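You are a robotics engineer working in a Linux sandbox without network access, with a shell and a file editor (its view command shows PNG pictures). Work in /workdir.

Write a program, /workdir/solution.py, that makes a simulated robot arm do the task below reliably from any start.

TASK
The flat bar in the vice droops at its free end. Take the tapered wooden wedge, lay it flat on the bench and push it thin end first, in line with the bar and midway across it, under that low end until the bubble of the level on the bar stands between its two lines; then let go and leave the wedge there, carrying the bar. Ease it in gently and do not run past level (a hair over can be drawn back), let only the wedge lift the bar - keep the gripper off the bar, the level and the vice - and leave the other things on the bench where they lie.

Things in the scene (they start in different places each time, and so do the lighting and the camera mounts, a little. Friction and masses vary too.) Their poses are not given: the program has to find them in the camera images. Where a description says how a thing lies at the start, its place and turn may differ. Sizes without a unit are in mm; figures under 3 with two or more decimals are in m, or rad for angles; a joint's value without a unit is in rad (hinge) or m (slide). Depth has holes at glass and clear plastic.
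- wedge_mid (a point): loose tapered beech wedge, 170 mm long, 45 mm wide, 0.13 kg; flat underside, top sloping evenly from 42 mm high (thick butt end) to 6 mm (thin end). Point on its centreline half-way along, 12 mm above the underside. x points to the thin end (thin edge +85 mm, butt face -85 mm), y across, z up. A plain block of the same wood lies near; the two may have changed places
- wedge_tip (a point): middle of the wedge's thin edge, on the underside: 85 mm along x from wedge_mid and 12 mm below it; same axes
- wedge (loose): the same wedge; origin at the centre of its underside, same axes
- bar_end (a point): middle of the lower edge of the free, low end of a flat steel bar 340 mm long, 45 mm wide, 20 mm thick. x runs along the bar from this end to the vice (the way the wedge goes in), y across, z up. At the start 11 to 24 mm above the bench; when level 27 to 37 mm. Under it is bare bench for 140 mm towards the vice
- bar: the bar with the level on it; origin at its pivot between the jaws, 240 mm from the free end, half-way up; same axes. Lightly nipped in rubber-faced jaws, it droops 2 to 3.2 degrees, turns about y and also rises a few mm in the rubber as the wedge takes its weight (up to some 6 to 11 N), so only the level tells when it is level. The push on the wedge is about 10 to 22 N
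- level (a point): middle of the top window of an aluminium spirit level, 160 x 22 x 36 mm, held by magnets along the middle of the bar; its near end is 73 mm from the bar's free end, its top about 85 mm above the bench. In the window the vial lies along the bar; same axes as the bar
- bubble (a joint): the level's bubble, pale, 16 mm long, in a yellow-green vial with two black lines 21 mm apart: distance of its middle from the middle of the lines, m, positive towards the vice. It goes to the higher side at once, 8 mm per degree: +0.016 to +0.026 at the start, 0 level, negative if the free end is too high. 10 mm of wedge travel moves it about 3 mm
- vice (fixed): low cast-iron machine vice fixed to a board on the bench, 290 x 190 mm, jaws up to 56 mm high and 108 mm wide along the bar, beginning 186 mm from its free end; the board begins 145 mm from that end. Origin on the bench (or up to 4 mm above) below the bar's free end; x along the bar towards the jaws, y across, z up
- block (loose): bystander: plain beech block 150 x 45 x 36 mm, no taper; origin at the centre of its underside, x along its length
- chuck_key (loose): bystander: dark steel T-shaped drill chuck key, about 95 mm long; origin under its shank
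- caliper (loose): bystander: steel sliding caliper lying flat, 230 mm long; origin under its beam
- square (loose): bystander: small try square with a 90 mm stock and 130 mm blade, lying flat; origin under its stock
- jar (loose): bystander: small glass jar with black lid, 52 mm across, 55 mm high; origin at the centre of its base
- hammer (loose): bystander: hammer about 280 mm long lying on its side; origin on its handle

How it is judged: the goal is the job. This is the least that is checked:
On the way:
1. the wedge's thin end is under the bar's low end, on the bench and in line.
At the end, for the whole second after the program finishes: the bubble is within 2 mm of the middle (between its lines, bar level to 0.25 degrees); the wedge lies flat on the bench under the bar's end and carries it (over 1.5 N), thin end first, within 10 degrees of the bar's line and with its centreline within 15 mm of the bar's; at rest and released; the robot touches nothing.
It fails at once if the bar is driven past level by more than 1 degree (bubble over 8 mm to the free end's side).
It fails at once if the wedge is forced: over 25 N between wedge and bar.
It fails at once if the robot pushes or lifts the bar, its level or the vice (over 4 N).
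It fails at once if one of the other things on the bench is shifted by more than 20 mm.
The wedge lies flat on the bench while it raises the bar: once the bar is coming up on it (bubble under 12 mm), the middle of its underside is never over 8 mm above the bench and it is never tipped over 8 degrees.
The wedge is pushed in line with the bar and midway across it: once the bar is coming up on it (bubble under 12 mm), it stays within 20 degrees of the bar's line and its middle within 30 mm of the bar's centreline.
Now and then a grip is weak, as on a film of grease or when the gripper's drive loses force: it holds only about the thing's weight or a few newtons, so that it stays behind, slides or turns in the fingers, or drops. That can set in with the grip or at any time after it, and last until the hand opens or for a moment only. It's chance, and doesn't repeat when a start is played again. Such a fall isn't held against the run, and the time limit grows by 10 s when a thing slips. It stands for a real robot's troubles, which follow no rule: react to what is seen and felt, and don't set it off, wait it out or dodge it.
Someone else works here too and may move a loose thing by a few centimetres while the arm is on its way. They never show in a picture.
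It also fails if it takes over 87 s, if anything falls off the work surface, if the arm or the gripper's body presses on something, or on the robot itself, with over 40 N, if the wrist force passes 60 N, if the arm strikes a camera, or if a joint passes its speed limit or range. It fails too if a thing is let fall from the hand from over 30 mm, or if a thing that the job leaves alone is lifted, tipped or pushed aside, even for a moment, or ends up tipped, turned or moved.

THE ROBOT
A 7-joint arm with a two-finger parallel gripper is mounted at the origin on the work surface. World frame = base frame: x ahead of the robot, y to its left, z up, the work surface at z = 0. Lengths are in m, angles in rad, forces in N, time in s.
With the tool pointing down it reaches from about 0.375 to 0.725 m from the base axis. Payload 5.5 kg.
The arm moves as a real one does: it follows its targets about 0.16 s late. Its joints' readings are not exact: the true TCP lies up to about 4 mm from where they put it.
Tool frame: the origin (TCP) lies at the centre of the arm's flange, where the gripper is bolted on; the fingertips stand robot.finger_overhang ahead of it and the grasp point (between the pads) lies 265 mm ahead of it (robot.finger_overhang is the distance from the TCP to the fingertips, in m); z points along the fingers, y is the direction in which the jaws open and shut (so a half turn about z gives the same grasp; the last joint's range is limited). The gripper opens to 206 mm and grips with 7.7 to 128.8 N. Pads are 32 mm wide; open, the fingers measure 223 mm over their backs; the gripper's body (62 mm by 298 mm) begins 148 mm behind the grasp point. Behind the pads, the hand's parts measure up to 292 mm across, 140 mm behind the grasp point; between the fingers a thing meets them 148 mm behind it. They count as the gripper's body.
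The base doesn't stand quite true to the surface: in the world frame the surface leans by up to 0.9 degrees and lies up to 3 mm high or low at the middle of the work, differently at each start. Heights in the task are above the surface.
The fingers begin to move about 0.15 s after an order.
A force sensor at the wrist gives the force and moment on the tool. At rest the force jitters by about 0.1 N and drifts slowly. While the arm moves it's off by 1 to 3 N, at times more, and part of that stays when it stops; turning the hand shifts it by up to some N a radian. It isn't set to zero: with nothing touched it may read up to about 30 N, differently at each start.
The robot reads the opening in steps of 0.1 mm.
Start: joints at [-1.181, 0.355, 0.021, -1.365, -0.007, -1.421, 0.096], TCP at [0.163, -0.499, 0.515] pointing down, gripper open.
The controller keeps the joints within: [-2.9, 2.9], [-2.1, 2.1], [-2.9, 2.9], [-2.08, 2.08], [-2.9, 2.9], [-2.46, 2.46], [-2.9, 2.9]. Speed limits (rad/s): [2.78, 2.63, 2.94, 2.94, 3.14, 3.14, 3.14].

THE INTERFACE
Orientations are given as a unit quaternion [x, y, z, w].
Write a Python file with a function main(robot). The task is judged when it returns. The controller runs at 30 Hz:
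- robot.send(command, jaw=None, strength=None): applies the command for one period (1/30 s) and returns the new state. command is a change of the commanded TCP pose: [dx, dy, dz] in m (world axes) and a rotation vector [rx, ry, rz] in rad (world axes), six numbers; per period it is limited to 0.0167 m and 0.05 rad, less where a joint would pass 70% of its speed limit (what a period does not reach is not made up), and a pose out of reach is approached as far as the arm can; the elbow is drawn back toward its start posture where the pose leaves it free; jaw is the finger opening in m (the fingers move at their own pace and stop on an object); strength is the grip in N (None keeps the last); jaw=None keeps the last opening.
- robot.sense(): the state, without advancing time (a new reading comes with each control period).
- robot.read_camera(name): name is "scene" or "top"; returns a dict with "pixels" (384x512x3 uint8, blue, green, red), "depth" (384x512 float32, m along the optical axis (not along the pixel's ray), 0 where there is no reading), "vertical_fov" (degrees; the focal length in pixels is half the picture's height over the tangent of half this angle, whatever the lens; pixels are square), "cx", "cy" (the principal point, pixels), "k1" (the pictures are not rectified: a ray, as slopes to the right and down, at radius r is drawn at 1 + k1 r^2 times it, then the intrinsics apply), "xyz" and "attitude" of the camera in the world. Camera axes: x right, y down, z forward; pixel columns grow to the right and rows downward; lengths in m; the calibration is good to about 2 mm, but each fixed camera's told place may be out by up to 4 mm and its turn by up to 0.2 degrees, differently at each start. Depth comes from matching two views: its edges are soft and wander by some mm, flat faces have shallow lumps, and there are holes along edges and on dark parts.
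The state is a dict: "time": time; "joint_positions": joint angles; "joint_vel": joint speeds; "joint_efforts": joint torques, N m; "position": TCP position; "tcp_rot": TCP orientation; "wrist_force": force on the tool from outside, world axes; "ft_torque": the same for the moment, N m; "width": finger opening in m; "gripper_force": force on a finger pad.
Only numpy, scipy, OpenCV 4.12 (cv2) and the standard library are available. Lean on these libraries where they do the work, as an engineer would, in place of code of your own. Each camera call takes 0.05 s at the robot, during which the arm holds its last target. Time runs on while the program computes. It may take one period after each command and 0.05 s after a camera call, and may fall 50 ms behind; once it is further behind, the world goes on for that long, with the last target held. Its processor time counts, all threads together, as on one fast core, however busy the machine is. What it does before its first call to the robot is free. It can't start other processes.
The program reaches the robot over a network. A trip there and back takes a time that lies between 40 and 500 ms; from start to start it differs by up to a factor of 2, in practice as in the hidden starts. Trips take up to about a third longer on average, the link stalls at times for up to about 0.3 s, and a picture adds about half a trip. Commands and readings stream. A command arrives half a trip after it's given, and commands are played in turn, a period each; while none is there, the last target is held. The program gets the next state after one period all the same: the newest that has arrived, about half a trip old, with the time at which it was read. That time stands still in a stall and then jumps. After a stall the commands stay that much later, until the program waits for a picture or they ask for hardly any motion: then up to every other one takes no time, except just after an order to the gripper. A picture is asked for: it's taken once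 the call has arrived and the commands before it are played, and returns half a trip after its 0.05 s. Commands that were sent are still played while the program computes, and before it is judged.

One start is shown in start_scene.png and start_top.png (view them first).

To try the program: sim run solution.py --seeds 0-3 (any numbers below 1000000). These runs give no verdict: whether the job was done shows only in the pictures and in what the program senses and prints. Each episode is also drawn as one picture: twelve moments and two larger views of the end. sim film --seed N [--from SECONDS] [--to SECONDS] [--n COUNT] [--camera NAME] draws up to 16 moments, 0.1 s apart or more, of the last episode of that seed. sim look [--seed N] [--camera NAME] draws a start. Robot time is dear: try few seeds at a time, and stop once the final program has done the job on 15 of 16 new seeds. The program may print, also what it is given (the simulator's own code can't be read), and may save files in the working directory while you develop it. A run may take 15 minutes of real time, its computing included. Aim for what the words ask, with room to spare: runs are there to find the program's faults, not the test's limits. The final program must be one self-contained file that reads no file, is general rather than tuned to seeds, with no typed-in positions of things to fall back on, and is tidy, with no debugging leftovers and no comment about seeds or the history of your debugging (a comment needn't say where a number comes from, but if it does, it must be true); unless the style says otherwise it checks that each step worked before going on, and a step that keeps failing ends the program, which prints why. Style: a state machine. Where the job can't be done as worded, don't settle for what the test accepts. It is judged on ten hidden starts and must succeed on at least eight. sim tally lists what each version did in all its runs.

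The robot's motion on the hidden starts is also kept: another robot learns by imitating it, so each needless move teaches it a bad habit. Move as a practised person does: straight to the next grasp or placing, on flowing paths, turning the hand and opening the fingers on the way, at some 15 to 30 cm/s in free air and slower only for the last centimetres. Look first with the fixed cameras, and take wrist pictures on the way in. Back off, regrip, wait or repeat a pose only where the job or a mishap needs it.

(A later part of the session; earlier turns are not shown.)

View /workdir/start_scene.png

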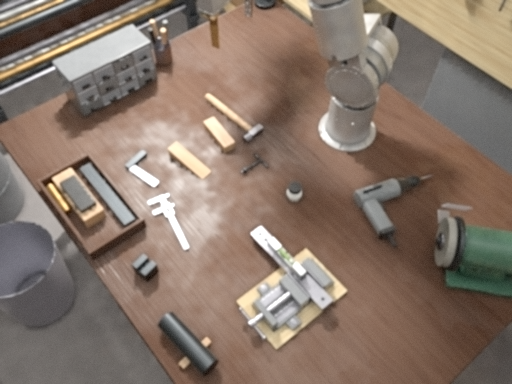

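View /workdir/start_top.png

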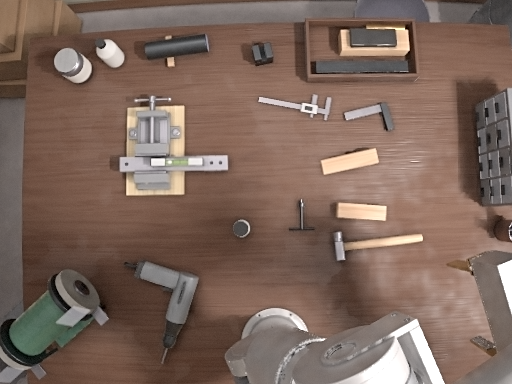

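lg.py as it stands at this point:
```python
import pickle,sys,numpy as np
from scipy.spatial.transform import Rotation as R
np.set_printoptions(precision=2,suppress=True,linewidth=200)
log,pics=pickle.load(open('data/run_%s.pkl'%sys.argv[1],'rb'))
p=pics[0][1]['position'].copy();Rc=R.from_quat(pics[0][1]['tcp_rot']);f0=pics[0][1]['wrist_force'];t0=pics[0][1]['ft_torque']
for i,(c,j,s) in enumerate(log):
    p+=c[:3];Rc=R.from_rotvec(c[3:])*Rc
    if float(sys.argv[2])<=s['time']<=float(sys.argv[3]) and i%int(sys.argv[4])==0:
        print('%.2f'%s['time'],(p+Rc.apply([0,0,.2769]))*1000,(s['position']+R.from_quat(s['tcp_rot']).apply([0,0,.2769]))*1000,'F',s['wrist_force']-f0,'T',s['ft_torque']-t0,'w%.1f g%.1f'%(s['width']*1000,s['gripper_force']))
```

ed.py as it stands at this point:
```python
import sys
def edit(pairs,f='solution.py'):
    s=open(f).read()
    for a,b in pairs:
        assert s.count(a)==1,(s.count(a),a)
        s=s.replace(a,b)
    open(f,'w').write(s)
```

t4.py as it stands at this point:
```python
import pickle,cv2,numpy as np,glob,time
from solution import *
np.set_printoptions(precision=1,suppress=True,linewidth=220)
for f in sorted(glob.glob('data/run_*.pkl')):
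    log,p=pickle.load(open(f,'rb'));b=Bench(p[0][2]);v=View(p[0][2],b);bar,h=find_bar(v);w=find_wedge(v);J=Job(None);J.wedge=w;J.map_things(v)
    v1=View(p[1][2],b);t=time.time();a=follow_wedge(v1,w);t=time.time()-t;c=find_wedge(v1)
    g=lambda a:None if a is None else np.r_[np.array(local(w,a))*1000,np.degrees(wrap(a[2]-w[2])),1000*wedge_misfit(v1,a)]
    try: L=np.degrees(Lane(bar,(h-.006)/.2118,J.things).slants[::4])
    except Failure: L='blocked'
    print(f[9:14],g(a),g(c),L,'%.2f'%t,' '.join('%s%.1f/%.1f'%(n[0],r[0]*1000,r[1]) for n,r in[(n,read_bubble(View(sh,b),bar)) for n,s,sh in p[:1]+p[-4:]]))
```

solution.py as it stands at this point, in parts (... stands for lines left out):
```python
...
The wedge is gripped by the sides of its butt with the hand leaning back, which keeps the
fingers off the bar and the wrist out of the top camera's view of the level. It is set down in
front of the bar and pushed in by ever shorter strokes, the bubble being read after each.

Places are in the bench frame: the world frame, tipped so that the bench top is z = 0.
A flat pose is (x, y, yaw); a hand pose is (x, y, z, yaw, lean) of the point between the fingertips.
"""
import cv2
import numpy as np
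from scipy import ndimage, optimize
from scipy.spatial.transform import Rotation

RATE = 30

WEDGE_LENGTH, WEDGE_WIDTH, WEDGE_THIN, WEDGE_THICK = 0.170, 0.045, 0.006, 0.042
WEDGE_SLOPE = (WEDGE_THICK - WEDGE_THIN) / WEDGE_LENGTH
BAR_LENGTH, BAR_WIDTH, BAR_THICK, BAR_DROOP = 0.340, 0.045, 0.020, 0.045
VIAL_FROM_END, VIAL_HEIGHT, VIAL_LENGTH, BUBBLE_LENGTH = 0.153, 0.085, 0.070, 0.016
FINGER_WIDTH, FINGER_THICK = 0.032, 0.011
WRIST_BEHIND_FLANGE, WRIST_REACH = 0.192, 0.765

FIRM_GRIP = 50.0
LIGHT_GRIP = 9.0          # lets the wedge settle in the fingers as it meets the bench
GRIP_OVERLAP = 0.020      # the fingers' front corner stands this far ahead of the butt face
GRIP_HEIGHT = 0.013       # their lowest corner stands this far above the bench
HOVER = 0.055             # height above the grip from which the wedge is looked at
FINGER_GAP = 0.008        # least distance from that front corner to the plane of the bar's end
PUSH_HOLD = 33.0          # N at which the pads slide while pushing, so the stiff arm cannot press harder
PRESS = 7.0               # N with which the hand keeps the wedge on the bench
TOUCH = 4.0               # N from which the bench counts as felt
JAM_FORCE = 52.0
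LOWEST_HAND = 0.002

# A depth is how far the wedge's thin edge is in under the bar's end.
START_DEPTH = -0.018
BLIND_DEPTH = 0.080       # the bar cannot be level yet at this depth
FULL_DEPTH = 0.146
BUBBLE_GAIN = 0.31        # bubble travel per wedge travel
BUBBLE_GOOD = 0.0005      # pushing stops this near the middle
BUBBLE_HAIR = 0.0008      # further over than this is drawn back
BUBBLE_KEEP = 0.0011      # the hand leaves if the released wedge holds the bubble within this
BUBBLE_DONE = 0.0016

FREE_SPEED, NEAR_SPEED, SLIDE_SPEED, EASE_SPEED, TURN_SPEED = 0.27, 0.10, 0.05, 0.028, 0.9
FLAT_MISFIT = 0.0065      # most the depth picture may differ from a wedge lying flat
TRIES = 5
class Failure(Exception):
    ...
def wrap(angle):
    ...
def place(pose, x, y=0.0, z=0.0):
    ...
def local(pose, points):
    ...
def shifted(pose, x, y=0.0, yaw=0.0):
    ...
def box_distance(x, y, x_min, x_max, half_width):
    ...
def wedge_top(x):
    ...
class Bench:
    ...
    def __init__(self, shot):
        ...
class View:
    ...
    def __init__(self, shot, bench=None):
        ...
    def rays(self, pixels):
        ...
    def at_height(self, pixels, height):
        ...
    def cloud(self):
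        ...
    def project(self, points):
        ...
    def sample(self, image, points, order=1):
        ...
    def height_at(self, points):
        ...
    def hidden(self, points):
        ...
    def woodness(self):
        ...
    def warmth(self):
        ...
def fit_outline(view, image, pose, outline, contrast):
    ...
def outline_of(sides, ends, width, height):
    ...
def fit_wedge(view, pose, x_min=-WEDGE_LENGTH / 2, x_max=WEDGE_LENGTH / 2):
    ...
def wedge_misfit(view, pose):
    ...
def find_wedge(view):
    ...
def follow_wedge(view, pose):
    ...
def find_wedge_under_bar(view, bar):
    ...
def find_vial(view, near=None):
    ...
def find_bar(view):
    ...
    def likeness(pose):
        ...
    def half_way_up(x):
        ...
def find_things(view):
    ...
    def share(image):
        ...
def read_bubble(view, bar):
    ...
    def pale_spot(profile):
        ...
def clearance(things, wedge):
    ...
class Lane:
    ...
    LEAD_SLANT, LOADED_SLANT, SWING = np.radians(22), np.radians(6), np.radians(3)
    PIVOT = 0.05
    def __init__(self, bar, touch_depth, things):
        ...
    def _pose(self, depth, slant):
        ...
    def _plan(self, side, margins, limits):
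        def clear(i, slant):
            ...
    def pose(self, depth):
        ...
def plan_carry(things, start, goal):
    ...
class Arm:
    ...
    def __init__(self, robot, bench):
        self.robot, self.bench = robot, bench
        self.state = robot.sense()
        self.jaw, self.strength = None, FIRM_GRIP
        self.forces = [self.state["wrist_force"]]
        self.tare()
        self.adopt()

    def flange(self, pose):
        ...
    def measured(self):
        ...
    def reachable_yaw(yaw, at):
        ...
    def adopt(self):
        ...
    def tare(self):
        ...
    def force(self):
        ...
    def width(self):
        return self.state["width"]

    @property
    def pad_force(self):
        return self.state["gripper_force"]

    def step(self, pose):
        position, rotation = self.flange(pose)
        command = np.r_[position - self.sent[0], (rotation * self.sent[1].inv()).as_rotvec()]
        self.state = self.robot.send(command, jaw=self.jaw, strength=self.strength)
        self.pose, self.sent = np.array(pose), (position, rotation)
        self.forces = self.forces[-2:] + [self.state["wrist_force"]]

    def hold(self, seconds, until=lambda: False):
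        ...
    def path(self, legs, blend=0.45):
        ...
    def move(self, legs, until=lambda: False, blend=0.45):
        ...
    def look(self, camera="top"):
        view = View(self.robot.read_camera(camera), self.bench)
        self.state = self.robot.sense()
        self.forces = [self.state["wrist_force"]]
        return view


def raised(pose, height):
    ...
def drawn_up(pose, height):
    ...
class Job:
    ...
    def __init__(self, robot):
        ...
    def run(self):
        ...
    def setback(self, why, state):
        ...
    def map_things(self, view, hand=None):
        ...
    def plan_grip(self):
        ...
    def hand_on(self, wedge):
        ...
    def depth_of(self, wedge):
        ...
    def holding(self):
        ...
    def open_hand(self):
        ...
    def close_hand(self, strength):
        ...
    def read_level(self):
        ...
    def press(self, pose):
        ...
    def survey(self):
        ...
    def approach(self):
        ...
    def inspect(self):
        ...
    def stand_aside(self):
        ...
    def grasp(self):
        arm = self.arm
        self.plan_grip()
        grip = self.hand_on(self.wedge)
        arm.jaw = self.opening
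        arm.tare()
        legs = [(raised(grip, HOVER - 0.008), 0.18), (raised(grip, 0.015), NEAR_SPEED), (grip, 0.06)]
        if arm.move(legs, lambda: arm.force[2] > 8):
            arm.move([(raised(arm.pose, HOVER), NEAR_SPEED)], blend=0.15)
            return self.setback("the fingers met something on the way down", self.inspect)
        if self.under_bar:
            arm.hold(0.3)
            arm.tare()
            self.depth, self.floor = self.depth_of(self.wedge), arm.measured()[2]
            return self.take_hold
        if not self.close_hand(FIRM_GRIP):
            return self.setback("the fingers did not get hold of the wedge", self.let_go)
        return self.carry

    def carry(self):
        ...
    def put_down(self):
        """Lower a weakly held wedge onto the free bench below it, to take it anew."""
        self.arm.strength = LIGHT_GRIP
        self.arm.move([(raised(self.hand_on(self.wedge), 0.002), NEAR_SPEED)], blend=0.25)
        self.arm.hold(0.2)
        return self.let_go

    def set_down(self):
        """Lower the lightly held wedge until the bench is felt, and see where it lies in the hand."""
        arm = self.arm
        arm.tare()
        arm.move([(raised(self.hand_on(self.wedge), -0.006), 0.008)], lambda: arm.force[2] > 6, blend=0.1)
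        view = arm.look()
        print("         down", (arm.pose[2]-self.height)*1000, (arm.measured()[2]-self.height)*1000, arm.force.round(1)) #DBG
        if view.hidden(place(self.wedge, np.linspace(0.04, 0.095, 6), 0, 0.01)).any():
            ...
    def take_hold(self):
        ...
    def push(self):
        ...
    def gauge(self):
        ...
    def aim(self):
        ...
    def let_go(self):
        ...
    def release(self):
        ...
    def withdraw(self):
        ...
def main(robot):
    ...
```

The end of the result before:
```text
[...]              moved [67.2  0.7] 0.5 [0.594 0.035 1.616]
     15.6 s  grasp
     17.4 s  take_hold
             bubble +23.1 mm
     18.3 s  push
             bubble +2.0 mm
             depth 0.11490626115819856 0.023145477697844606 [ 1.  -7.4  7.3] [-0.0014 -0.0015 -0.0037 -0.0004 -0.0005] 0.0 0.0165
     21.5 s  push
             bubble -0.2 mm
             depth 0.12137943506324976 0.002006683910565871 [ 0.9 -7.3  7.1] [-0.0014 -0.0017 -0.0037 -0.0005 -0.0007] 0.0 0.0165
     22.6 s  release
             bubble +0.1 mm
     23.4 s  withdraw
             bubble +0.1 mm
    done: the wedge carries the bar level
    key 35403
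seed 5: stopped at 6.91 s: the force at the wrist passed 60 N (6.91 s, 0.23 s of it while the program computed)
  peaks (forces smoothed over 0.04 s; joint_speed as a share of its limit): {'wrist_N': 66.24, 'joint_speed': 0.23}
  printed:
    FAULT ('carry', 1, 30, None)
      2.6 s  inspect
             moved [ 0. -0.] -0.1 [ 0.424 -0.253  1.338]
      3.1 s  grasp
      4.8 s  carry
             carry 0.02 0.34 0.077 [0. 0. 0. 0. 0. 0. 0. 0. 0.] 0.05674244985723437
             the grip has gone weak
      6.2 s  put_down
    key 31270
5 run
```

```bash
cd /workdir; python3 lg.py 78059 4.6 5.6 1; echo; python3 lg.py 31270 4.7 6.9 1 | awk 'NR<26||NR%2'
```

```text
4.60 [ 418.97 -320.37   17.69] [ 420.82 -319.02   18.27] F [-1.97  1.45 -0.19] T [-0.82  0.08  0.05] w71.5 g0.0
4.64 [ 418.97 -320.37   17.69] [ 420.46 -319.36   18.17] F [-1.6   1.36 -0.7 ] T [-0.82  0.08  0.04] w63.0 g0.0
4.68 [ 418.97 -320.37   17.69] [ 420.12 -319.64   18.08] F [-1.72  1.61 -0.9 ] T [-0.83  0.08  0.05] w53.3 g0.0
4.72 [ 418.97 -320.37   17.69] [ 419.88 -319.84   18.02] F [-1.84  1.43 -0.61] T [-0.94 -0.21 -0.07] w45.2 g1.0
4.74 [ 418.97 -320.37   17.69] [ 419.76 -319.91   18.  ] F [-0.74  2.23  4.24] T [-0.08 -0.35 -0.01] w44.7 g50.0
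4.78 [ 418.97 -320.37   17.71] [ 419.72 -319.93   17.99] F [-0.41  3.44  6.78] T [ 0.41 -0.47 -0.02] w44.7 g50.0
4.81 [ 418.97 -320.37   17.82] [ 419.73 -319.93   17.99] F [-2.    3.28  8.23] T [ 0.53 -0.    0.17] w44.7 g50.0
4.84 [ 418.97 -320.37   18.13] [ 419.73 -319.94   17.98] F [-1.55  4.39 10.48] T [ 0.97 -0.16  0.12] w44.7 g50.0
4.88 [ 418.97 -320.37   18.75] [ 419.73 -319.94   17.97] F [-2.44  3.58 14.16] T [1.26 0.01 0.19] w44.7 g50.0
4.92 [ 418.98 -320.36   19.81] [ 419.73 -319.95   17.96] F [-2.86  4.31 16.6 ] T [1.64 0.05 0.24] w44.7 g50.0
4.95 [ 418.99 -320.36   21.39] [ 419.73 -319.95   17.96] F [-3.43  4.41 18.8 ] T [1.92 0.19 0.3 ] w44.7 g50.0
4.98 [ 419.   -320.36   23.58] [ 419.73 -319.95   17.95] F [-3.88  4.47 21.72] T [2.22 0.25 0.36] w44.7 g50.0
5.02 [ 419.01 -320.36   26.39] [ 419.73 -319.96   17.94] F [-4.21  4.63 23.78] T [2.47 0.32 0.41] w44.7 g50.0
5.05 [ 419.04 -320.33   29.78] [ 419.73 -319.96   17.94] F [-4.86  4.72 26.05] T [2.75 0.39 0.44] w44.7 g50.0
5.08 [ 419.12 -320.19   33.62] [ 419.73 -319.96   17.93] F [-5.1   4.97 28.29] T [3.01 0.47 0.5 ] w44.7 g50.0
5.10 [ 419.29 -319.82   37.7 ] [ 419.73 -319.96   17.93] F [-5.28  4.89 29.39] T [3.15 0.52 0.53] w44.7 g50.0
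5.15 [ 419.61 -319.08   41.79] [ 419.74 -319.97   17.92] F [-5.94  5.31 32.4 ] T [3.57 0.67 0.63] w44.7 g50.0
5.17 [ 420.14 -317.8    45.65] [ 419.74 -319.97   17.92] F [-6.63  5.76 33.61] T [3.82 0.81 0.7 ] w44.7 g50.0
5.22 [ 420.92 -315.88   49.06] [ 419.8  -320.01   17.92] F [-4.39  5.12 32.84] T [3.59 0.35 0.54] w44.7 g50.0
5.24 [ 422.01 -313.22   51.91] [ 419.83 -320.01   17.92] F [-4.85  4.51 33.44] T [3.36 0.33 0.53] w44.7 g50.0
5.28 [ 423.39 -309.78   54.12] [ 419.87 -320.03   17.93] F [-4.03  4.71 28.65] T [2.95 0.11 0.42] w44.7 g50.0
5.31 [ 425.08 -305.6    55.73] [ 419.9  -320.1    18.03] F [-1.44  2.61 -2.05] T [-0.82  0.02  0.04] w44.7 g50.0
5.35 [ 427.02 -300.76   56.81] [ 419.6  -320.31   18.58] F [-1.28  0.29 -3.85] T [-1.23  0.   -0.01] w44.7 g50.0
5.38 [ 429.18 -295.37   57.44] [ 418.68 -319.68   19.75] F [-1.91 -0.6  -5.1 ] T [-1.26  0.04  0.01] w44.7 g50.0
5.41 [ 431.5  -289.58   57.75] [ 417.74 -318.78   21.24] F [-1.75  0.63 -4.81] T [-1.17  0.13  0.05] w44.7 g50.0
5.45 [ 433.92 -283.55   57.86] [ 416.44 -317.3    24.92] F [-2.43  1.99 -4.66] T [-1.07  0.22  0.1 ] w44.7 g50.0
5.48 [ 436.38 -277.4    57.87] [ 416.09 -316.64   28.76] F [-2.99  1.39 -3.97] T [-1.01  0.21  0.09] w44.7 g50.0
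5.52 [ 438.86 -271.21   57.86] [ 416.38 -316.65   33.16] F [-1.92  0.81 -3.97] T [-1.03  0.2   0.1 ] w44.7 g50.0
5.55 [ 441.34 -265.02   57.84] [ 417.17 -317.11   37.83] F [-2.55  1.07 -2.78] T [-1.06  0.14  0.07] w44.7 g50.0
5.58 [ 443.81 -258.84   57.82] [ 418.26 -317.63   42.48] F [-2.93 -0.69 -1.79] T [-1.16  0.16  0.06] w44.7 g50.0
5.60 [ 446.29 -252.65   57.81] [ 418.92 -317.73   44.69] F [-2.13 -1.01 -0.78] T [-1.19  0.16  0.06] w44.7 g50.0

4.72 [ 405.19 -331.19   12.71] [ 405.3  -331.68   13.02] F [ 0.94 -1.74  0.66] T [-0.7   0.17 -0.34] w63.0 g0.0
4.75 [ 405.19 -331.19   12.71] [ 405.26 -331.64   12.95] F [ 0.79 -1.57  0.49] T [-0.7   0.17 -0.35] w55.3 g0.0
4.78 [ 405.19 -331.19   12.71] [ 405.24 -331.61   12.89] F [ 1.34 -2.39  0.27] T [-0.75  0.08 -0.39] w47.2 g0.0
4.82 [ 405.19 -331.19   12.71] [ 405.21 -331.56   12.85] F [ 0.28 -2.54  7.94] T [-0.18  0.04 -0.28] w44.7 g49.9
4.83 [ 405.19 -331.19   12.73] [ 405.21 -331.56   12.85] F [ 0.47 -2.81  9.39] T [-0.12 -0.04 -0.32] w44.7 g49.9
4.88 [ 405.19 -331.19   12.8 ] [ 405.21 -331.57   12.84] F [-0.89 -1.53 13.39] T [ 0.64  0.24 -0.12] w44.7 g49.9
4.91 [ 405.19 -331.19   13.01] [ 405.22 -331.57   12.83] F [-1.66 -1.02 14.64] T [ 0.99  0.43 -0.02] w44.7 g49.9
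4.95 [ 405.19 -331.19   13.42] [ 405.22 -331.58   12.82] F [-2.55  0.13 17.84] T [1.52 0.63 0.11] w44.7 g49.9
4.97 [ 405.19 -331.2    14.12] [ 405.22 -331.58   12.81] F [-2.56 -0.91 21.06] T [1.65 0.5  0.07] w44.7 g49.9
5.01 [ 405.19 -331.22   15.18] [ 405.22 -331.58   12.8 ] F [-2.45 -1.66 25.15] T [1.89 0.43 0.08] w44.7 g49.9
5.05 [ 405.2  -331.21   16.62] [ 405.22 -331.58   12.79] F [-3.52 -0.74 27.35] T [2.37 0.61 0.2 ] w44.7 g49.9
5.08 [ 405.24 -331.08   18.42] [ 405.22 -331.59   12.79] F [-3.81 -0.25 29.92] T [2.72 0.72 0.28] w44.7 g49.9
5.12 [ 405.36 -330.72   20.5 ] [ 405.22 -331.59   12.78] F [-4.27 -0.35 33.16] T [3.01 0.73 0.31] w44.7 g49.9
5.15 [ 405.6  -329.95   22.73] [ 405.22 -331.59   12.77] F [-4.67 -0.12 36.22] T [3.31 0.78 0.36] w44.7 g49.9
5.17 [ 406.01 -328.64   24.96] [ 405.22 -331.6    12.76] F [-4.99 -0.05 37.73] T [3.55 0.84 0.41] w44.7 g49.9
5.22 [ 406.62 -326.64   27.06] [ 405.22 -331.6    12.76] F [-5.56  0.04 40.91] T [3.97 0.96 0.5 ] w44.7 g49.9
5.23 [ 407.46 -323.87   28.89] [ 405.23 -331.6    12.75] F [-5.77  0.26 41.7 ] T [4.13 1.02 0.53] w44.7 g49.9
5.28 [ 408.54 -320.3    30.38] [ 405.23 -331.61   12.74] F [-6.95  1.22 44.76] T [4.7  1.27 0.7 ] w44.7 g49.9
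5.31 [ 409.85 -315.96   31.5 ] [ 405.23 -331.62   12.74] F [-7.58  1.67 45.94] T [4.98 1.36 0.77] w44.7 g49.9
5.34 [ 411.37 -310.93   32.27] [ 405.38 -331.65   12.75] F [-3.83 -1.45 41.36] T [3.58 0.4  0.28] w44.7 g49.9
5.38 [ 413.06 -305.35   32.76] [ 405.47 -331.65   12.81] F [-1.5  -0.55 23.  ] T [ 1.87  0.15 -0.01] w44.7 g49.9
5.40 [ 414.86 -299.36   33.04] [ 405.52 -331.71   12.88] F [ 0.89 -0.22  0.82] T [-0.33  0.12 -0.31] w44.7 g49.9
5.42 [ 416.74 -293.12   33.2 ] [ 405.56 -331.81   12.99] F [ 1.35 -1.4  -0.99] T [-0.82  0.21 -0.35] w44.7 g49.9
5.47 [ 418.65 -286.77   33.3 ] [ 405.65 -332.01   13.72] F [ 1.59 -2.59 -2.46] T [-1.07  0.15 -0.4 ] w44.7 g49.9
5.52 [ 420.58 -280.39   33.38] [ 405.21 -331.09   15.79] F [ 0.7  -1.63 -2.21] T [-0.93  0.2  -0.35] w44.7 g49.9
5.58 [ 424.42 -267.62   33.55] [ 404.71 -330.04   20.43] F [ 1.23 -1.93 -1.94] T [-0.96  0.31 -0.33] w44.7 g49.9
5.63 [ 428.27 -254.86   33.72] [ 405.23 -329.2    24.29] F [-0.67 -3.83 -0.79] T [-1.06  0.3  -0.34] w44.7 g49.9
5.72 [ 432.12 -242.09   33.89] [ 406.69 -322.17   29.9 ] F [ 0.33 -3.79  0.7 ] T [-1.22  0.26 -0.35] w44.7 g49.9
5.78 [ 435.96 -229.33   34.06] [ 409.4  -309.75   32.83] F [ 0.52 -2.28  1.75] T [-0.91  0.31 -0.31] w44.7 g49.9
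5.85 [ 439.81 -216.56   34.23] [ 414.05 -295.88   33.7 ] F [ 2.2  -3.07  2.14] T [-0.92  0.16 -0.37] w44.7 g49.9
5.91 [ 443.66 -203.8    34.4 ] [ 417.67 -283.13   33.8 ] F [-0.11 -1.37  0.75] T [-0.87  0.17 -0.34] w44.7 g49.9
5.98 [ 447.5  -191.03   34.57] [ 421.8  -267.27   33.88] F [ 0.25 -2.15  0.53] T [-0.85  0.19 -0.32] w44.7 g49.9
6.05 [ 451.35 -178.27   34.73] [ 425.73 -254.14   34.03] F [ 1.6  -2.71 -0.71] T [-0.88  0.15 -0.35] w44.7 g49.9
6.11 [ 455.2 -165.5   34.9] [ 429.18 -243.05   34.2 ] F [ 1.23 -0.91 -2.  ] T [-0.88  0.16 -0.33] w44.7 g49.9
6.17 [ 459.04 -152.74   35.07] [ 432.98 -230.52   34.41] F [ 1.83 -2.93 -0.61] T [-0.89  0.16 -0.33] w44.7 g49.9
6.24 [ 462.89 -139.97   35.24] [ 436.63 -218.     34.58] F [-0.03 -1.23 -0.67] T [-0.75  0.11 -0.33] w45.4 g0.1
6.31 [ 462.89 -139.96   34.88] [ 440.19 -205.48   34.76] F [-0.78 -1.36 -0.81] T [-0.72  0.12 -0.32] w46.7 g0.0
6.38 [ 462.89 -139.94   32.82] [ 444.13 -191.54   34.93] F [ 0.44 -0.78 -0.48] T [-0.71  0.11 -0.31] w47.0 g0.0
6.44 [ 462.89 -139.88   28.25] [ 447.23 -180.73   35.05] F [ 1.35 -1.55 -0.76] T [-0.78  0.17 -0.29] w47.0 g0.1
6.48 [ 462.88 -139.8    22.7 ] [ 449.52 -172.91   35.14] F [ 1.21 -3.33 -0.42] T [-0.79  0.18 -0.31] w47.0 g0.1
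6.58 [ 462.88 -139.75   18.86] [ 455.23 -153.83   35.4 ] F [ 1.98 -0.91 -0.01] T [-0.64  0.04 -0.35] w47.0 g0.0
6.65 [ 462.88 -139.73   17.42] [ 458.13 -143.22   35.6 ] F [2.85 1.94 1.36] T [-0.43  0.04 -0.33] w47.0 g0.0
6.72 [ 462.88 -139.73   17.24] [ 460.31 -138.27   35.29] F [0.55 0.1  0.75] T [-0.52  0.08 -0.31] w47.0 g0.0
6.78 [ 462.88 -139.73   17.24] [ 463.28 -138.37   34.65] F [ 0.38 -1.28  1.05] T [-0.61  0.09 -0.33] w47.0 g0.0
```

```bash
cd /workdir; cat > e1.py <<'E'
from ed import edit
edit([
('''        if not self.close_hand(FIRM_GRIP):
''','''        arm.step(raised(grip, 0.0012))      # else the arm, still settling, presses the gripped wedge down
        if not self.close_hand(FIRM_GRIP):
'''),
('''        """Lower a weakly held wedge onto the free bench below it, to take it anew."""
        self.arm.strength = LIGHT_GRIP
        self.arm.move([(raised(self.hand_on(self.wedge), 0.002), NEAR_SPEED)], blend=0.25)
        self.arm.hold(0.2)
        return self.let_go
''','''        """Lower a weakly held wedge onto the free bench below it, to take it anew.

        The hand comes to rest first: it must not go down on a wedge that has already dropped.
        """
        arm = self.arm

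        def dropped():
            return abs(arm.width - WEDGE_WIDTH) > 0.0015 or arm.pad_force < 0.3

        if not arm.hold(0.7, dropped):
            arm.strength = LIGHT_GRIP
            arm.move([(raised(self.hand_on(self.wedge), 0.003), 0.05)], dropped, blend=0.2)
        return self.stand_aside if arm.width < WEDGE_WIDTH - 0.004 else self.let_go
'''),
])
E
python3 e1.py; sed -i "s/52311:('push',2,10,None)/52311:('carry',1,45,None)/" fault.txt; cat solution.py wrap.txt fault.txt > devf.py; sim run devf.py --seeds 5,1 | grep -v -E ' s  (aim|survey|approach|gauge)|drawn|^ +\[|depth'; python3 lg.py 31270 4.6 5.6 3;  sed -n '/^class Job/,$p' solution.py
```

```text
seed 5: ran (24.38 s, 0.26 s of it while the program computed)
  peaks (forces smoothed over 0.04 s; joint_speed as a share of its limit): {'wrist_N': 37.06, 'joint_speed': 0.23}
  printed:
    FAULT ('carry', 1, 30, None)
      2.6 s  inspect
             moved [ 0.1 -0. ] 0.0 [ 0.424 -0.253  1.34 ]
      3.1 s  grasp
      4.8 s  carry
             carry 0.02 0.34 0.077 [0. 0. 0. 0. 0. 0. 0. 0. 0.] 0.05674244985723437
             the grip has gone weak
      6.3 s  put_down
      6.4 s  let_go
      7.8 s  inspect
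             moved [-72.6  11.5] -1.2 [ 0.455 -0.122  1.387]
      8.3 s  grasp
     10.3 s  carry
             carry 0.02 0.34 0.077 [0. 0. 0. 0. 0. 0. 0. 0. 0.] 0.05674244985723437
     12.5 s  set_down
             down -2.333333333333333 -1.5983380653590493 [-4.5 -3.7 19.2]
             grip [-0.0818 -0.0027] 0.0013110361223711696
     13.6 s  push
             bubble +13.3 mm
     17.0 s  push
             bubble +1.4 mm
     19.3 s  push
             bubble +0.2 mm
     20.4 s  release
             bubble -0.1 mm
     21.2 s  withdraw
             bubble +0.1 mm
    done: the wedge carries the bar level
    key 31270
seed 1: ran (25.93 s, 0.35 s of it while the program computed)
  peaks (forces smoothed over 0.04 s; joint_speed as a share of its limit): {'wrist_N': 33.31, 'joint_speed': 0.19}
  printed:
    FAULT ('carry', 1, 45, None)
      3.2 s  inspect
             moved [ 0.  -0.8] 0.9 [ 0.554 -0.233  1.609]
      3.8 s  grasp
      5.5 s  carry
             carry 0.02 0.34 0.077 [0. 0. 0. 0. 0. 0. 0. 0. 0.] 0.036950627609334805
             the grip has gone weak
      7.5 s  put_down
      7.5 s  let_go
      8.9 s  inspect
             moved [-65.3   5.9] -1.2 [0.528 0.002 1.737]
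      9.5 s  grasp
     11.5 s  carry
             carry 0.02 0.34 0.077 [0. 0. 0. 0. 0. 0. 0. 0. 0.] 0.036950627609334805
     13.2 s  set_down
             down -4.200000000000002 -3.0900991971502636 [-1.9 -4.7 16.7]
             grip [-0.082  -0.0021] 0.002667006487530822
     14.6 s  push
             bubble +10.1 mm
     18.5 s  push
             bubble +1.1 mm
     20.6 s  push
             bubble -0.1 mm
     21.6 s  release
             bubble -0.1 mm
     22.6 s  withdraw
             bubble -0.1 mm
    done: the wedge carries the bar level
    key 52311
2 run
4.67 [ 405.34 -331.22   13.91] [ 405.36 -331.6    13.24] F [ 0.93 -1.37  0.43] T [-0.7   0.16 -0.35] w76.6 g0.0
4.77 [ 405.34 -331.22   13.91] [ 405.43 -331.67   13.21] F [ 0.55 -1.87  0.37] T [-0.7   0.17 -0.35] w59.3 g0.0
4.84 [ 405.34 -331.22   13.91] [ 405.41 -331.63   13.16] F [ 0.27 -1.27  5.52] T [-0.12  0.16 -0.26] w44.7 g50.0
4.96 [ 405.34 -331.23   14.21] [ 405.41 -331.63   13.13] F [-1.37 -1.37 16.2 ] T [ 1.02  0.32 -0.05] w44.7 g49.9
5.07 [ 405.35 -331.25   16.38] [ 405.41 -331.63   13.1 ] F [-2.33 -1.87 26.96] T [1.97 0.32 0.05] w44.7 g49.9
5.16 [ 405.6  -330.47   21.56] [ 405.41 -331.64   13.08] F [-3.45 -1.25 33.9 ] T [2.87 0.55 0.24] w44.7 g49.9
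5.25 [ 407.07 -325.67   27.75] [ 405.41 -331.65   13.07] F [-4.58 -0.24 36.75] T [3.42 0.74 0.37] w44.7 g49.9
5.36 [ 410.55 -314.17   31.78] [ 405.41 -331.62   13.13] F [-0.32 -1.72 16.83] T [ 0.87 -0.02 -0.17] w44.7 g49.9
5.43 [ 415.68 -297.13   33.1 ] [ 405.44 -331.67   13.29] F [ 0.86 -1.66 -0.86] T [-0.83  0.21 -0.34] w44.7 g49.9
5.57 [ 421.4  -278.11   33.42] [ 405.32 -331.03   17.25] F [ 1.42 -2.12 -2.05] T [-0.91  0.24 -0.34] w44.7 g49.9
class Job:
    """The state machine: each state is a method that returns the next one, or None at the end."""

    def __init__(self, robot):
        self.robot = robot
        self.setbacks = {}
        self.things = np.empty((0, 3))
        self.under_bar = False
        self.push_grip = 18.0
        self.strokes = 0

    def run(self):
        state = self.survey
        while state is not None:
            print(f"{self.robot.sense()['time']:5.1f} s  {state.__name__}")
            state = state()

    def setback(self, why, state):
        self.setbacks[why] = self.setbacks.get(why, 0) + 1
        if self.setbacks[why] >= TRIES:
            raise Failure(f"{why}, {TRIES} times")
        print(f"         {why}")
        return state

    # -- helpers

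    def map_things(self, view, hand=None):
        """Renew the points on all but the wedge and the bar, keeping the old ones where the arm is in the way."""
        cloud = view.cloud()
        covered = cloud[..., 2] > 0.11
        if hand is not None:
            covered |= np.linalg.norm(cloud[..., :2] - hand[:2], axis=-1) < 0.07
        covered = cv2.dilate(covered.astype(np.uint8), np.ones((11, 11)))
        new = cloud[find_things(view) & (covered == 0)]
        things = np.r_[new, self.things[view.sample(covered, self.things, order=0) > 0]]
        off_wedge = box_distance(*local(self.wedge, things), -WEDGE_LENGTH / 2, WEDGE_LENGTH / 2, WEDGE_WIDTH / 2)
        off_bar = box_distance(*local(self.bar, things), 0, BAR_LENGTH, BAR_WIDTH / 2)
        self.things = things[(off_wedge > 0.012) & (off_bar > 0.014) & (np.hypot(things[:, 0], things[:, 1]) < 0.95)]

    def plan_grip(self):
        """Choose the hand's lean and opening, and its pose on the wedge."""
        butt = place(self.wedge, -WEDGE_LENGTH / 2)
        arm_length = self.robot.finger_overhang + WRIST_BEHIND_FLANGE
        self.lean = next((lean for lean in np.arange(0.34, 0.1, -0.02) if np.linalg.norm(
            place(self.wedge, -WEDGE_LENGTH / 2 - arm_length * np.sin(lean))) < WRIST_REACH), 0.1)
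        overlap = GRIP_OVERLAP
        if self.under_bar and self.bubble is not None:     # what sticks out once level must hold the fingers
            left = WEDGE_LENGTH - self.depth_of(self.wedge) - self.bubble / BUBBLE_GAIN
            overlap = np.clip(left - FINGER_GAP - 0.003, 0.012, GRIP_OVERLAP)
        self.grip = np.array([-WEDGE_LENGTH / 2 + overlap - FINGER_WIDTH / 2 * np.cos(self.lean), 0])
        self.height = GRIP_HEIGHT + FINGER_WIDTH / 2 * np.sin(self.lean)
        self.wedge[2] = Arm.reachable_yaw(self.wedge[2], butt)
        x, y = local(self.wedge, self.things)
        beside = (abs(x - self.grip[0]) < FINGER_WIDTH) & (abs(y) > WEDGE_WIDTH / 2)
        room = np.min(abs(y[beside]), initial=1.0) - WEDGE_WIDTH / 2 - FINGER_THICK
        self.opening = WEDGE_WIDTH + np.clip(room, 0.016, 0.032)

    def hand_on(self, wedge):
        """The hand pose that goes with a pose of the wedge on the bench."""
        x, y, yaw = shifted(wedge, *self.grip)
        return np.array([x, y, self.height, yaw, self.lean])

    def depth_of(self, wedge):
        return local(self.bar, place(wedge, WEDGE_LENGTH / 2))[0]

    def holding(self):
        """Whether the fingers stand at the wedge's width and pinch it."""
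        return abs(self.arm.width - WEDGE_WIDTH) < 0.004 and self.arm.pad_force > 0.35 * self.arm.strength

    def open_hand(self):
        """Open just enough to free the wedge, and least where something stands beside the fingers."""
        arm = self.arm
        room = np.min(clearance(self.things, shifted(arm.pose[[0, 1, 3]], *-self.grip)), initial=1.0)
        arm.jaw = arm.width + np.clip(2 * room, 0.008, 0.014)
        if not arm.hold(2.0, lambda: arm.width > arm.jaw - 0.004):
            raise Failure("the fingers do not open")

    def close_hand(self, strength):
        arm = self.arm
        arm.jaw, arm.strength = 0.0, strength
        arm.hold(1.2, lambda: arm.pad_force > strength / 2 or arm.width < WEDGE_WIDTH - 0.004)
        return self.holding()

    def read_level(self):
        """The bubble from the top camera, helped by the scene camera if it is hidden or dim there."""
        readings = []
        for camera in ("top", "scene") * 2:
            readings.append(read_bubble(self.arm.look(camera), self.bar))
            bubbles, weights = np.transpose(readings)
            if weights.sum() >= 1 or (camera == "scene" and weights.any()):
                bubble = np.average(bubbles, weights=weights)
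                print(f"         bubble {bubble * 1000:+.1f} mm")
                print("        ", (bubbles*1000).round(1), weights.round(1)) #DBG
                return bubble
        raise Failure("the bubble cannot be made out in either camera")

    def press(self, pose):
        """Step to a hand pose at the height that keeps the wedge down on the bench.

        Joint friction lets the hand sag or ride up by a few millimetres. The height at which the bench
        was last felt is kept; returns how far the hand, and with it the wedge's butt, is above that.
        """
        arm = self.arm
        height, force = arm.measured()[2], arm.force[2]
        if force > TOUCH:
            self.floor = height
        lift = max(height - self.floor, 0)
        climb = 0.00006 * (force - PRESS) - 1.2 * lift
        arm.step(np.r_[pose[:2], max(arm.pose[2] + climb / RATE, LOWEST_HAND), pose[3:]])
        if np.linalg.norm(arm.force) > JAM_FORCE:
            raise Failure("the wedge is jammed")
        return lift

    # -- states

    def survey(self):
        shot = self.robot.read_camera("top")
        bench = Bench(shot)
        view = View(shot, bench)
        found, self.wedge = find_bar(view), find_wedge(view)
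        if found is None or self.wedge is None:
            return self.setback(f"the {'bar' if found is None else 'wedge'} is not seen", self.survey)
        self.bar, end_height = found
        self.bar[2] = Arm.reachable_yaw(self.bar[2], self.bar)
        self.touch_depth = (np.clip(end_height, 0.011, 0.024) - WEDGE_THIN) / WEDGE_SLOPE
        bubble, weight = read_bubble(view, self.bar)
        self.bubble = bubble if weight else None
        self.map_things(view)
        self.lane = Lane(self.bar, self.touch_depth, self.things)
        self.arm = Arm(self.robot, bench)
        return self.approach

    def approach(self):
        self.plan_grip()
        self.arm.jaw = self.opening
        self.arm.move([(raised(self.hand_on(self.wedge), HOVER), FREE_SPEED)], blend=0.6)
        return self.inspect

    def inspect(self):
        """Look from just above the wedge, which may have been moved meanwhile."""
        view = self.arm.look()
        if np.linalg.norm((self.arm.measured() - self.arm.pose)[:3]) > 0.015:
            self.arm.adopt()
        wedge = find_wedge_under_bar(view, self.bar) if self.under_bar else follow_wedge(view, self.wedge)
        if wedge is None:
            wedge = find_wedge(view)
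        if wedge is None:
            return self.setback("the wedge is not seen lying flat", self.stand_aside)
        print("         moved", np.round(np.array(local(self.wedge, wedge))*1000,1), np.degrees(wrap(wedge[2]-self.wedge[2])).round(1), wedge.round(3)) #DBG
        self.wedge = wedge
        depth, aside = local(self.bar, place(wedge, WEDGE_LENGTH / 2))
        self.under_bar = depth > -0.006 and abs(aside) < BAR_WIDTH      # too near the bar to be lifted
        if not self.under_bar:
            self.map_things(view, self.arm.pose)
            self.lane = Lane(self.bar, self.touch_depth, self.things)
        return self.grasp

    def stand_aside(self):
        """Lift the hand and swing it back about the base, out of the top camera's view of the wedge."""
        up = drawn_up(self.arm.pose, max(self.height + HOVER - self.arm.pose[2], 0))
        swing = -0.12 * np.sign(np.sin(up[3] - np.arctan2(up[1], up[0])))
        back = np.r_[place((0, 0, swing), up[0], up[1], max(up[2], 0.10)), up[3:]]
        self.arm.move([(up, 0.15), (back, FREE_SPEED)])
        return self.inspect

    def grasp(self):
        arm = self.arm
        self.plan_grip()
        grip = self.hand_on(self.wedge)
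        arm.jaw = self.opening
        arm.tare()
        legs = [(raised(grip, HOVER - 0.008), 0.18), (raised(grip, 0.015), NEAR_SPEED), (grip, 0.06)]
        if arm.move(legs, lambda: arm.force[2] > 8):
            arm.move([(raised(arm.pose, HOVER), NEAR_SPEED)], blend=0.15)
            return self.setback("the fingers met something on the way down", self.inspect)
        if self.under_bar:
            arm.hold(0.3)
            arm.tare()
            self.depth, self.floor = self.depth_of(self.wedge), arm.measured()[2]
            return self.take_hold
        arm.step(raised(grip, 0.0012))      # else the arm, still settling, presses the gripped wedge down
        if not self.close_hand(FIRM_GRIP):
            return self.setback("the fingers did not get hold of the wedge", self.let_go)
        return self.carry

    def carry(self):
        arm = self.arm
        goal = self.lane.pose(START_DEPTH)
        via, lift = plan_carry(self.things, self.wedge, goal)
        print("         carry", lift, self.lean, self.opening, np.degrees(self.lane.slants[::4]).round(), self.touch_depth) #DBG
        rise = 0.15 if lift > 0.04 else NEAR_SPEED
        legs = [(raised(self.hand_on(pose), height), speed) for pose, height, speed in (
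            (self.wedge, lift, rise), (via, lift, 0.2), (goal, lift, 0.2), (goal, 0.007, rise), (goal, 0.003, 0.02))]
        for pose in arm.path(legs):
            if pose[2] < min(arm.pose[2], self.height + 0.008):
                arm.strength = LIGHT_GRIP
            arm.step(pose)
            self.wedge = shifted(pose[[0, 1, 3]], *-self.grip)
            if arm.width < WEDGE_WIDTH - 0.004:
                return self.setback("the wedge slipped out of the fingers", self.stand_aside)
            if not self.holding() and np.all(clearance(self.things, self.wedge) > 0.005):
                return self.setback("the grip has gone weak", self.put_down)
        return self.set_down

    def put_down(self):
        """Lower a weakly held wedge onto the free bench below it, to take it anew.

        The hand comes to rest first: it must not go down on a wedge that has already dropped.
        """
        arm = self.arm

        def dropped():
            return abs(arm.width - WEDGE_WIDTH) > 0.0015 or arm.pad_force < 0.3

        if not arm.hold(0.7, dropped):
            arm.strength = LIGHT_GRIP
            arm.move([(raised(self.hand_on(self.wedge), 0.003), 0.05)], dropped, blend=0.2)
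        return self.stand_aside if arm.width < WEDGE_WIDTH - 0.004 else self.let_go

    def set_down(self):
        """Lower the lightly held wedge until the bench is felt, and see where it lies in the hand."""
        arm = self.arm
        arm.tare()
        arm.move([(raised(self.hand_on(self.wedge), -0.006), 0.008)], lambda: arm.force[2] > 6, blend=0.1)
        view = arm.look()
        print("         down", (arm.pose[2]-self.height)*1000, (arm.measured()[2]-self.height)*1000, arm.force.round(1)) #DBG
        if view.hidden(place(self.wedge, np.linspace(0.04, 0.095, 6), 0, 0.01)).any():
            seen = self.wedge       # the wrist is in the way: feel alone must do
        else:
            seen = fit_wedge(view, self.wedge, x_min=-0.04)
        if seen is None or not self.holding() or arm.force[2] < TOUCH:
            return self.setback("the wedge did not come down flat and firm in the fingers", self.let_go)
        self.wedge = shifted([*place(seen, 0.03)[:2], arm.pose[3]], -0.03)      # the pads set its yaw
        grip = np.array(local(self.wedge, arm.pose))
        print("         grip", grip.round(4), wedge_misfit(view, seen)) #DBG
        if np.linalg.norm(grip - self.grip) > 0.011:
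            return self.setback("the wedge has slid in the fingers", self.let_go)
        self.grip = grip
        # The pads slid at the force now felt, which tells how hard they must pinch for the push.
        self.push_grip = float(np.clip(LIGHT_GRIP * PUSH_HOLD / np.linalg.norm(arm.force), 14, 22))
        arm.strength = self.push_grip
        self.depth, self.target, self.floor = self.depth_of(self.wedge), BLIND_DEPTH, arm.measured()[2]
        return self.push

    def take_hold(self):
        """Close on the wedge where it lies under the bar."""
        if not self.close_hand(self.push_grip):
            return self.setback("the fingers did not get hold of the wedge", self.let_go)
        self.bubble = self.read_level()
        return self.aim

    def push(self):
        """One stroke along the lane to the target depth."""
        arm = self.arm
        depths = np.linspace(self.depth, self.target, 2 + int(abs(self.target - self.depth) / 0.005))[1:]
        speeds = np.where(depths < self.touch_depth - 0.010, SLIDE_SPEED, EASE_SPEED)
        astray = arm.pose - self.hand_on(self.lane.pose(self.depth))
        fading = np.clip(1 - abs(depths - self.depth) / 0.03, 0, 1)
        poses = np.array([self.hand_on(self.lane.pose(depth)) for depth in depths]) + fading[:, None] * astray
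        self.under_bar = True
        for pose in arm.path(zip(poses, speeds), blend=0.35):
            self.press(pose)
            if not self.holding():
                return self.setback("the grip gave way during the push", self.let_go)
        for tick in range(2 * RATE):
            if self.press(arm.pose) < 0.0003 and tick >= 4:
                break
        return self.gauge

    def gauge(self):
        """Read the level and check that the wedge went along with the hand."""
        before, self.bubble = self.bubble, self.read_level()
        butt_lift = max(self.arm.measured()[2] - self.floor, 0)
        self.bubble += butt_lift * self.target / WEDGE_LENGTH * BUBBLE_GAIN / WEDGE_SLOPE
        travel = self.target - max(self.depth, self.touch_depth + 0.020)
        self.depth = self.target
        print("         depth", self.depth, before, self.arm.force.round(1), (self.arm.measured()-self.arm.pose).round(4), round(self.arm.measured()[2]-self.floor,4),round(self.floor,4)) #DBG
        if before is not None and before - self.bubble < 0.5 * BUBBLE_GAIN * travel - 0.001 and travel > 0:
            return self.setback("the fingers slid along the wedge", self.let_go)
        return self.aim

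    def aim(self):
        """Choose the next stroke from the bubble."""
        if -BUBBLE_HAIR < self.bubble < BUBBLE_GOOD:
            return self.release
        self.strokes += 1
        if self.strokes > 15:
            raise Failure("the bubble does not come to the middle")
        share = 0.88 if self.bubble > 0.003 else 1.0      # a long stroke stops short of level
        wanted = max(self.depth + share * self.bubble / BUBBLE_GAIN, BLIND_DEPTH)
        front_corner = self.grip[0] + FINGER_WIDTH / 2 * np.cos(self.lean)
        limit = WEDGE_LENGTH / 2 - front_corner - FINGER_GAP
        self.target = min(wanted, limit)
        if (wanted - self.target) * BUBBLE_GAIN > BUBBLE_GOOD:
            return self.setback("the fingers would come too near the bar", self.let_go)
        return self.push

    def let_go(self):
        """After a mishap: free the wedge before looking for it again."""
        self.open_hand()
        if self.under_bar:
            return self.stand_aside
        self.arm.move([(drawn_up(self.arm.pose, HOVER), 0.15)])
        return self.inspect

    def release(self):
        """Open, and check that the bar stays level on the wedge alone."""
        self.open_hand()
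        self.bubble = self.read_level()
        if abs(self.bubble) > BUBBLE_KEEP:
            self.arm.tare()
            self.floor = self.arm.measured()[2]
            return self.setback("the bar settled off level", self.take_hold)
        return self.withdraw

    def withdraw(self):
        self.arm.move([(drawn_up(self.arm.pose, 0.09), 0.18)])
        self.bubble = self.read_level()
        if abs(self.bubble) > BUBBLE_DONE:
            return self.setback("the bar settled off level", self.inspect)
        print("done: the wedge carries the bar level")
        return None


def main(robot):
    try:
        Job(robot).run()
    except Failure as failure:
        print("stopped:", failure)
```

```bash
cd /workdir; python3 - <<'E'
import pickle,numpy as np,glob
o=[]
for f in sorted(glob.glob('data/run_*.pkl')):
    log,p=pickle.load(open(f,'rb'));g=np.array([s['gripper_force'] for c,j,s in log if j==0.0 and s['time']>p[-4][1]['time']-4]) if len(p)>5 else []
    if len(g): g=g[-90:];o.append(round(g.min()/np.median(g),2))
print([float(x) for x in o])
E
sed -i '/#DBG/d' solution.py; cat > e1.py <<'E'
from ed import edit
edit([
('''        arm.step(raised(grip, 0.0012))      # else the arm, still settling, presses the gripped wedge down
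        if not self.close_hand(FIRM_GRIP):
''','''        if not self.close_hand(CLOSING_GRIP):
'''),
('''FIRM_GRIP = 50.0
LIGHT_GRIP = 9.0          # lets the wedge settle in the fingers as it meets the bench
''','''# The arm is stiff, so while the wedge is on the bench it is held loosely enough for the pads to slide.
FIRM_GRIP = 50.0          # in the air
CLOSING_GRIP = 13.0       # from closing until the lift begins
LIGHT_GRIP = 9.0          # as the wedge meets the bench
PUSH_HOLD = 33.0          # load at which the pads slide during the push
PRESS = 7.0               # force with which the hand keeps the wedge on the bench
TOUCH = 4.0               # force from which the bench counts as felt
JAM_FORCE = 52.0

'''),
('''PUSH_HOLD = 33.0          # N at which the pads slide while pushing, so the stiff arm cannot press harder
PRESS = 7.0               # N with which the hand keeps the wedge on the bench
TOUCH = 4.0               # N from which the bench counts as felt
JAM_FORCE = 52.0
LOWEST_HAND = 0.002
''','''LOWEST_HAND = 0.002       # pressing never sends the fingertips lower
'''),
('FULL_DEPTH = 0.146\n','FULL_DEPTH = 0.146        # the highest bar is level at this one\n'),
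('''            if pose[2] < min(arm.pose[2], self.height + 0.008):
                arm.strength = LIGHT_GRIP
''','''            if pose[2] > max(arm.pose[2], self.height + 0.0012):
                arm.strength = FIRM_GRIP
            elif pose[2] < min(arm.pose[2], self.height + 0.008) and arm.strength == FIRM_GRIP:
                arm.strength = LIGHT_GRIP
'''),
('''        via, lift = plan_carry(self.things, self.wedge, goal)
''','''        bar = place(self.bar, np.linspace(0, 0.14, 15)[:, None], np.linspace(-0.5, 0.5, 5) * BAR_WIDTH, VIAL_HEIGHT)
        via, lift = plan_carry(np.r_[self.things, bar.reshape(-1, 3)], self.wedge, goal)
'''),
('''        self.jaw, self.strength = None, FIRM_GRIP
''','''        self.jaw, self.strength = None, CLOSING_GRIP
        self.strengths = deque([self.strength], maxlen=RATE)
        self.pad_forces = deque([self.pad_force], maxlen=RATE)
'''),
('''        self.forces = [self.state["wrist_force"]]
        self.tare()
''','''        self.forces = deque([self.state["wrist_force"]], maxlen=3)
        self.tare()
'''),
('''        self.forces = self.forces[-2:] + [self.state["wrist_force"]]
''','''        self.forces.append(self.state["wrist_force"])
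        self.strengths.append(self.strength)
        self.pad_forces.append(self.pad_force)
'''),
('''        self.forces = [self.state["wrist_force"]]
        return view
''','''        self.forces.extend([self.state["wrist_force"]] * self.forces.maxlen)
        return view
'''),
('''    def step(self, pose):''','''    @property
    def pinching(self):
        """Whether the pads press as they should, allowing a second for an order to tighten to show."""
        due = max(min(self.strengths), min(self.strength, max(self.pad_forces)))
        return self.pad_force > 0.4 * due

    def step(self, pose):'''),
('self.arm.pad_force > 0.35 * self.arm.strength','self.arm.pinching'),
('import cv2\n','from collections import deque\n\nimport cv2\n'),
('(abs(y) > WEDGE_WIDTH / 2)\n','(abs(y) > WEDGE_WIDTH / 2) & (self.things[:, 2] > 0.007)\n'),
('''        self.robot = robot
        self.setbacks = {}
        self.things = np.empty((0, 3))
        self.under_bar = False
        self.push_grip = 18.0
        self.strokes = 0
''','''        self.robot, self.arm = robot, None
        self.setbacks, self.strokes = {}, 0
        self.bar = self.wedge = self.lane = self.bubble = None
        self.things = np.empty((0, 3))
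        self.under_bar = False
        self.touch_depth = self.depth = self.target = None      # where the wedge meets the bar, is, and is to go
        self.grip = self.height = self.lean = self.opening = None       # the hand on the wedge
        self.floor = None           # the hand's height when the bench was last felt
        self.push_grip = 17.0
'''),
('''            print(f"{self.robot.sense()['time']:5.1f} s  {state.__name__}")''','''            print(f"{self.robot.sense()['time']:5.1f} s  {state.__name__}")'''),
('''    def close_hand(self, strength):
        arm = self.arm
        arm.jaw, arm.strength = 0.0, strength
        arm.hold(1.2, lambda: arm.pad_force > strength / 2 or''','''    def close_hand(self, strength):
        arm = self.arm
        arm.jaw, arm.strength = 0.0, strength
        arm.hold(1.5, lambda: (arm.pad_force > strength / 2 and self.holding()) or'''),
('''    def survey(self):
''','''    def survey(self):
        """Find the bench, the bar, the wedge and the way in, before anything moves."""
'''),
('''    def grasp(self):
''','''    def grasp(self):
        """Come down astride the wedge's butt and close on it."""
'''),
('''    def carry(self):
''','''    def carry(self):
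        """Bring the wedge to just above the start of the lane, watching the grip."""
'''),
('''    def withdraw(self):
''','''    def withdraw(self):
        """Lift the hand clear and read the level once more."""
'''),
('''        self.bubble += butt_lift * self.target / WEDGE_LENGTH * BUBBLE_GAIN / WEDGE_SLOPE
''','''        self.bubble += butt_lift * self.target / WEDGE_LENGTH * BUBBLE_GAIN / WEDGE_SLOPE    # as if it lay flat
'''),
('''        if before is not None and before - self.bubble < 0.5 * BUBBLE_GAIN * travel - 0.001 and travel > 0:''','''        if before is not None and travel > 0.006 and before - self.bubble < 0.5 * BUBBLE_GAIN * travel - 0.001:'''),
])
E
python3 e1.py; cat solution.py wrap.txt > dev.py; sim run dev.py --seeds 5,8,14,31 | grep -v -E ' s  (aim|survey|approach|gauge|push)|drawn'; python3 lg.py 31270 4.3 5.4 3
```

```text
[1.0, 1.0, 1.0, 1.0, 1.0, 1.0, 1.0, 1.0, 1.0, 1.0, 1.0, 0.86, 1.0, 1.0, 1.0]
seed 5: ran (19.56 s, 0.21 s of it while the program computed)
  peaks (forces smoothed over 0.04 s; joint_speed as a share of its limit): {'wrist_N': 40.44, 'joint_speed': 0.23}
  printed:
      2.3 s  inspect
      2.8 s  grasp
      4.5 s  carry
      7.3 s  set_down
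             bubble +13.1 mm
             bubble +1.6 mm
             bubble +0.2 mm
     15.5 s  release
             bubble -0.1 mm
     16.4 s  withdraw
             bubble -0.1 mm
    done: the wedge carries the bar level
    key 31270
seed 8: ran (20.02 s, 0.28 s of it while the program computed)
  peaks (forces smoothed over 0.04 s; joint_speed as a share of its limit): {'wrist_N': 31.82, 'joint_speed': 0.23}; upsets: ['wedge was moved 16 mm at 2.1 s']
  printed:
      2.2 s  inspect
      3.0 s  grasp
      4.8 s  carry
      7.8 s  set_down
             bubble +8.2 mm
             bubble +1.3 mm
             bubble -0.1 mm
     15.8 s  release
             bubble -0.2 mm
     16.7 s  withdraw
             bubble +0.9 mm
    done: the wedge carries the bar level
    key 78059
seed 14: ran (18.33 s, 0.23 s of it while the program computed)
  peaks (forces smoothed over 0.04 s; joint_speed as a share of its limit): {'wrist_N': 29.64, 'joint_speed': 0.19}
  printed:
      2.8 s  inspect
      3.2 s  grasp
      4.8 s  carry
      6.8 s  set_down
             bubble +13.4 mm
             bubble +1.7 mm
             bubble +0.2 mm
     14.6 s  release
             bubble +0.1 mm
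     15.3 s  withdraw
             bubble +0.0 mm
    done: the wedge carries the bar level
    key 57718
seed 31: ran (19.34 s, 0.23 s of it while the program computed)
  peaks (forces smoothed over 0.04 s; joint_speed as a share of its limit): {'wrist_N': 31.03, 'joint_speed': 0.22}; upsets: ['wedge was moved 18 mm at 2.3 s']
  printed:
      2.9 s  inspect
      3.4 s  grasp
      5.1 s  carry
      6.8 s  set_down
             bubble +13.7 mm
             bubble +0.7 mm
             bubble -0.2 mm
     15.2 s  release
             bubble -0.3 mm
     16.1 s  withdraw
             bubble -0.3 mm
    done: the wedge carries the bar level
    key 35856
4 run
4.31 [ 405.34 -331.21   12.63] [ 405.5  -331.73   13.25] F [ 0.46 -1.87  0.81] T [-0.69  0.19 -0.35] w76.1 g0.0
4.42 [ 405.34 -331.21   12.63] [ 405.41 -331.67   13.04] F [ 1.31 -1.83  0.84] T [-0.7   0.18 -0.35] w53.3 g0.0
4.53 [ 405.34 -331.21   12.65] [ 405.38 -331.65   12.94] F [ 0.04 -2.43  9.94] T [ 0.05  0.08 -0.24] w45.0 g13.0
4.62 [ 405.34 -331.22   13.34] [ 405.39 -331.66   12.91] F [-0.94 -1.41 16.31] T [ 0.95  0.3  -0.09] w45.0 g13.0
4.72 [ 405.35 -331.23   16.55] [ 405.39 -331.67   12.88] F [-2.18 -1.37 23.04] T [1.76 0.47 0.05] w45.0 g12.9
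4.82 [ 405.75 -329.98   22.65] [ 405.38 -331.68   12.85] F [-2.53 -1.47 26.94] T [2.07 0.54 0.  ] w45.0 g13.0
4.92 [ 407.61 -323.9    28.82] [ 405.38 -331.7    12.82] F [-3.67 -2.09 34.91] T [2.71 0.52 0.06] w44.8 g49.0
5.02 [ 411.52 -310.96   32.19] [ 405.39 -331.72   12.81] F [-5.89  0.83 40.51] T [4.08 1.15 0.46] w44.7 g49.9
5.12 [ 416.89 -293.15   33.13] [ 405.51 -331.79   12.99] F [ 1.18 -1.52 -0.95] T [-0.88  0.22 -0.34] w44.7 g49.9
5.22 [ 422.66 -274.04   33.4 ] [ 405.32 -331.11   15.38] F [ 1.53 -2.21 -1.32] T [-0.93  0.19 -0.35] w44.7 g49.9
5.32 [ 428.43 -254.89   33.66] [ 405.02 -329.5    22.42] F [ 0.34 -2.82 -0.46] T [-1.    0.31 -0.34] w44.7 g49.9
5.40 [ 434.2  -235.74   33.92] [ 406.47 -324.41   28.38] F [ 0.68 -4.63 -0.59] T [-1.23  0.26 -0.35] w44.7 g49.9
```

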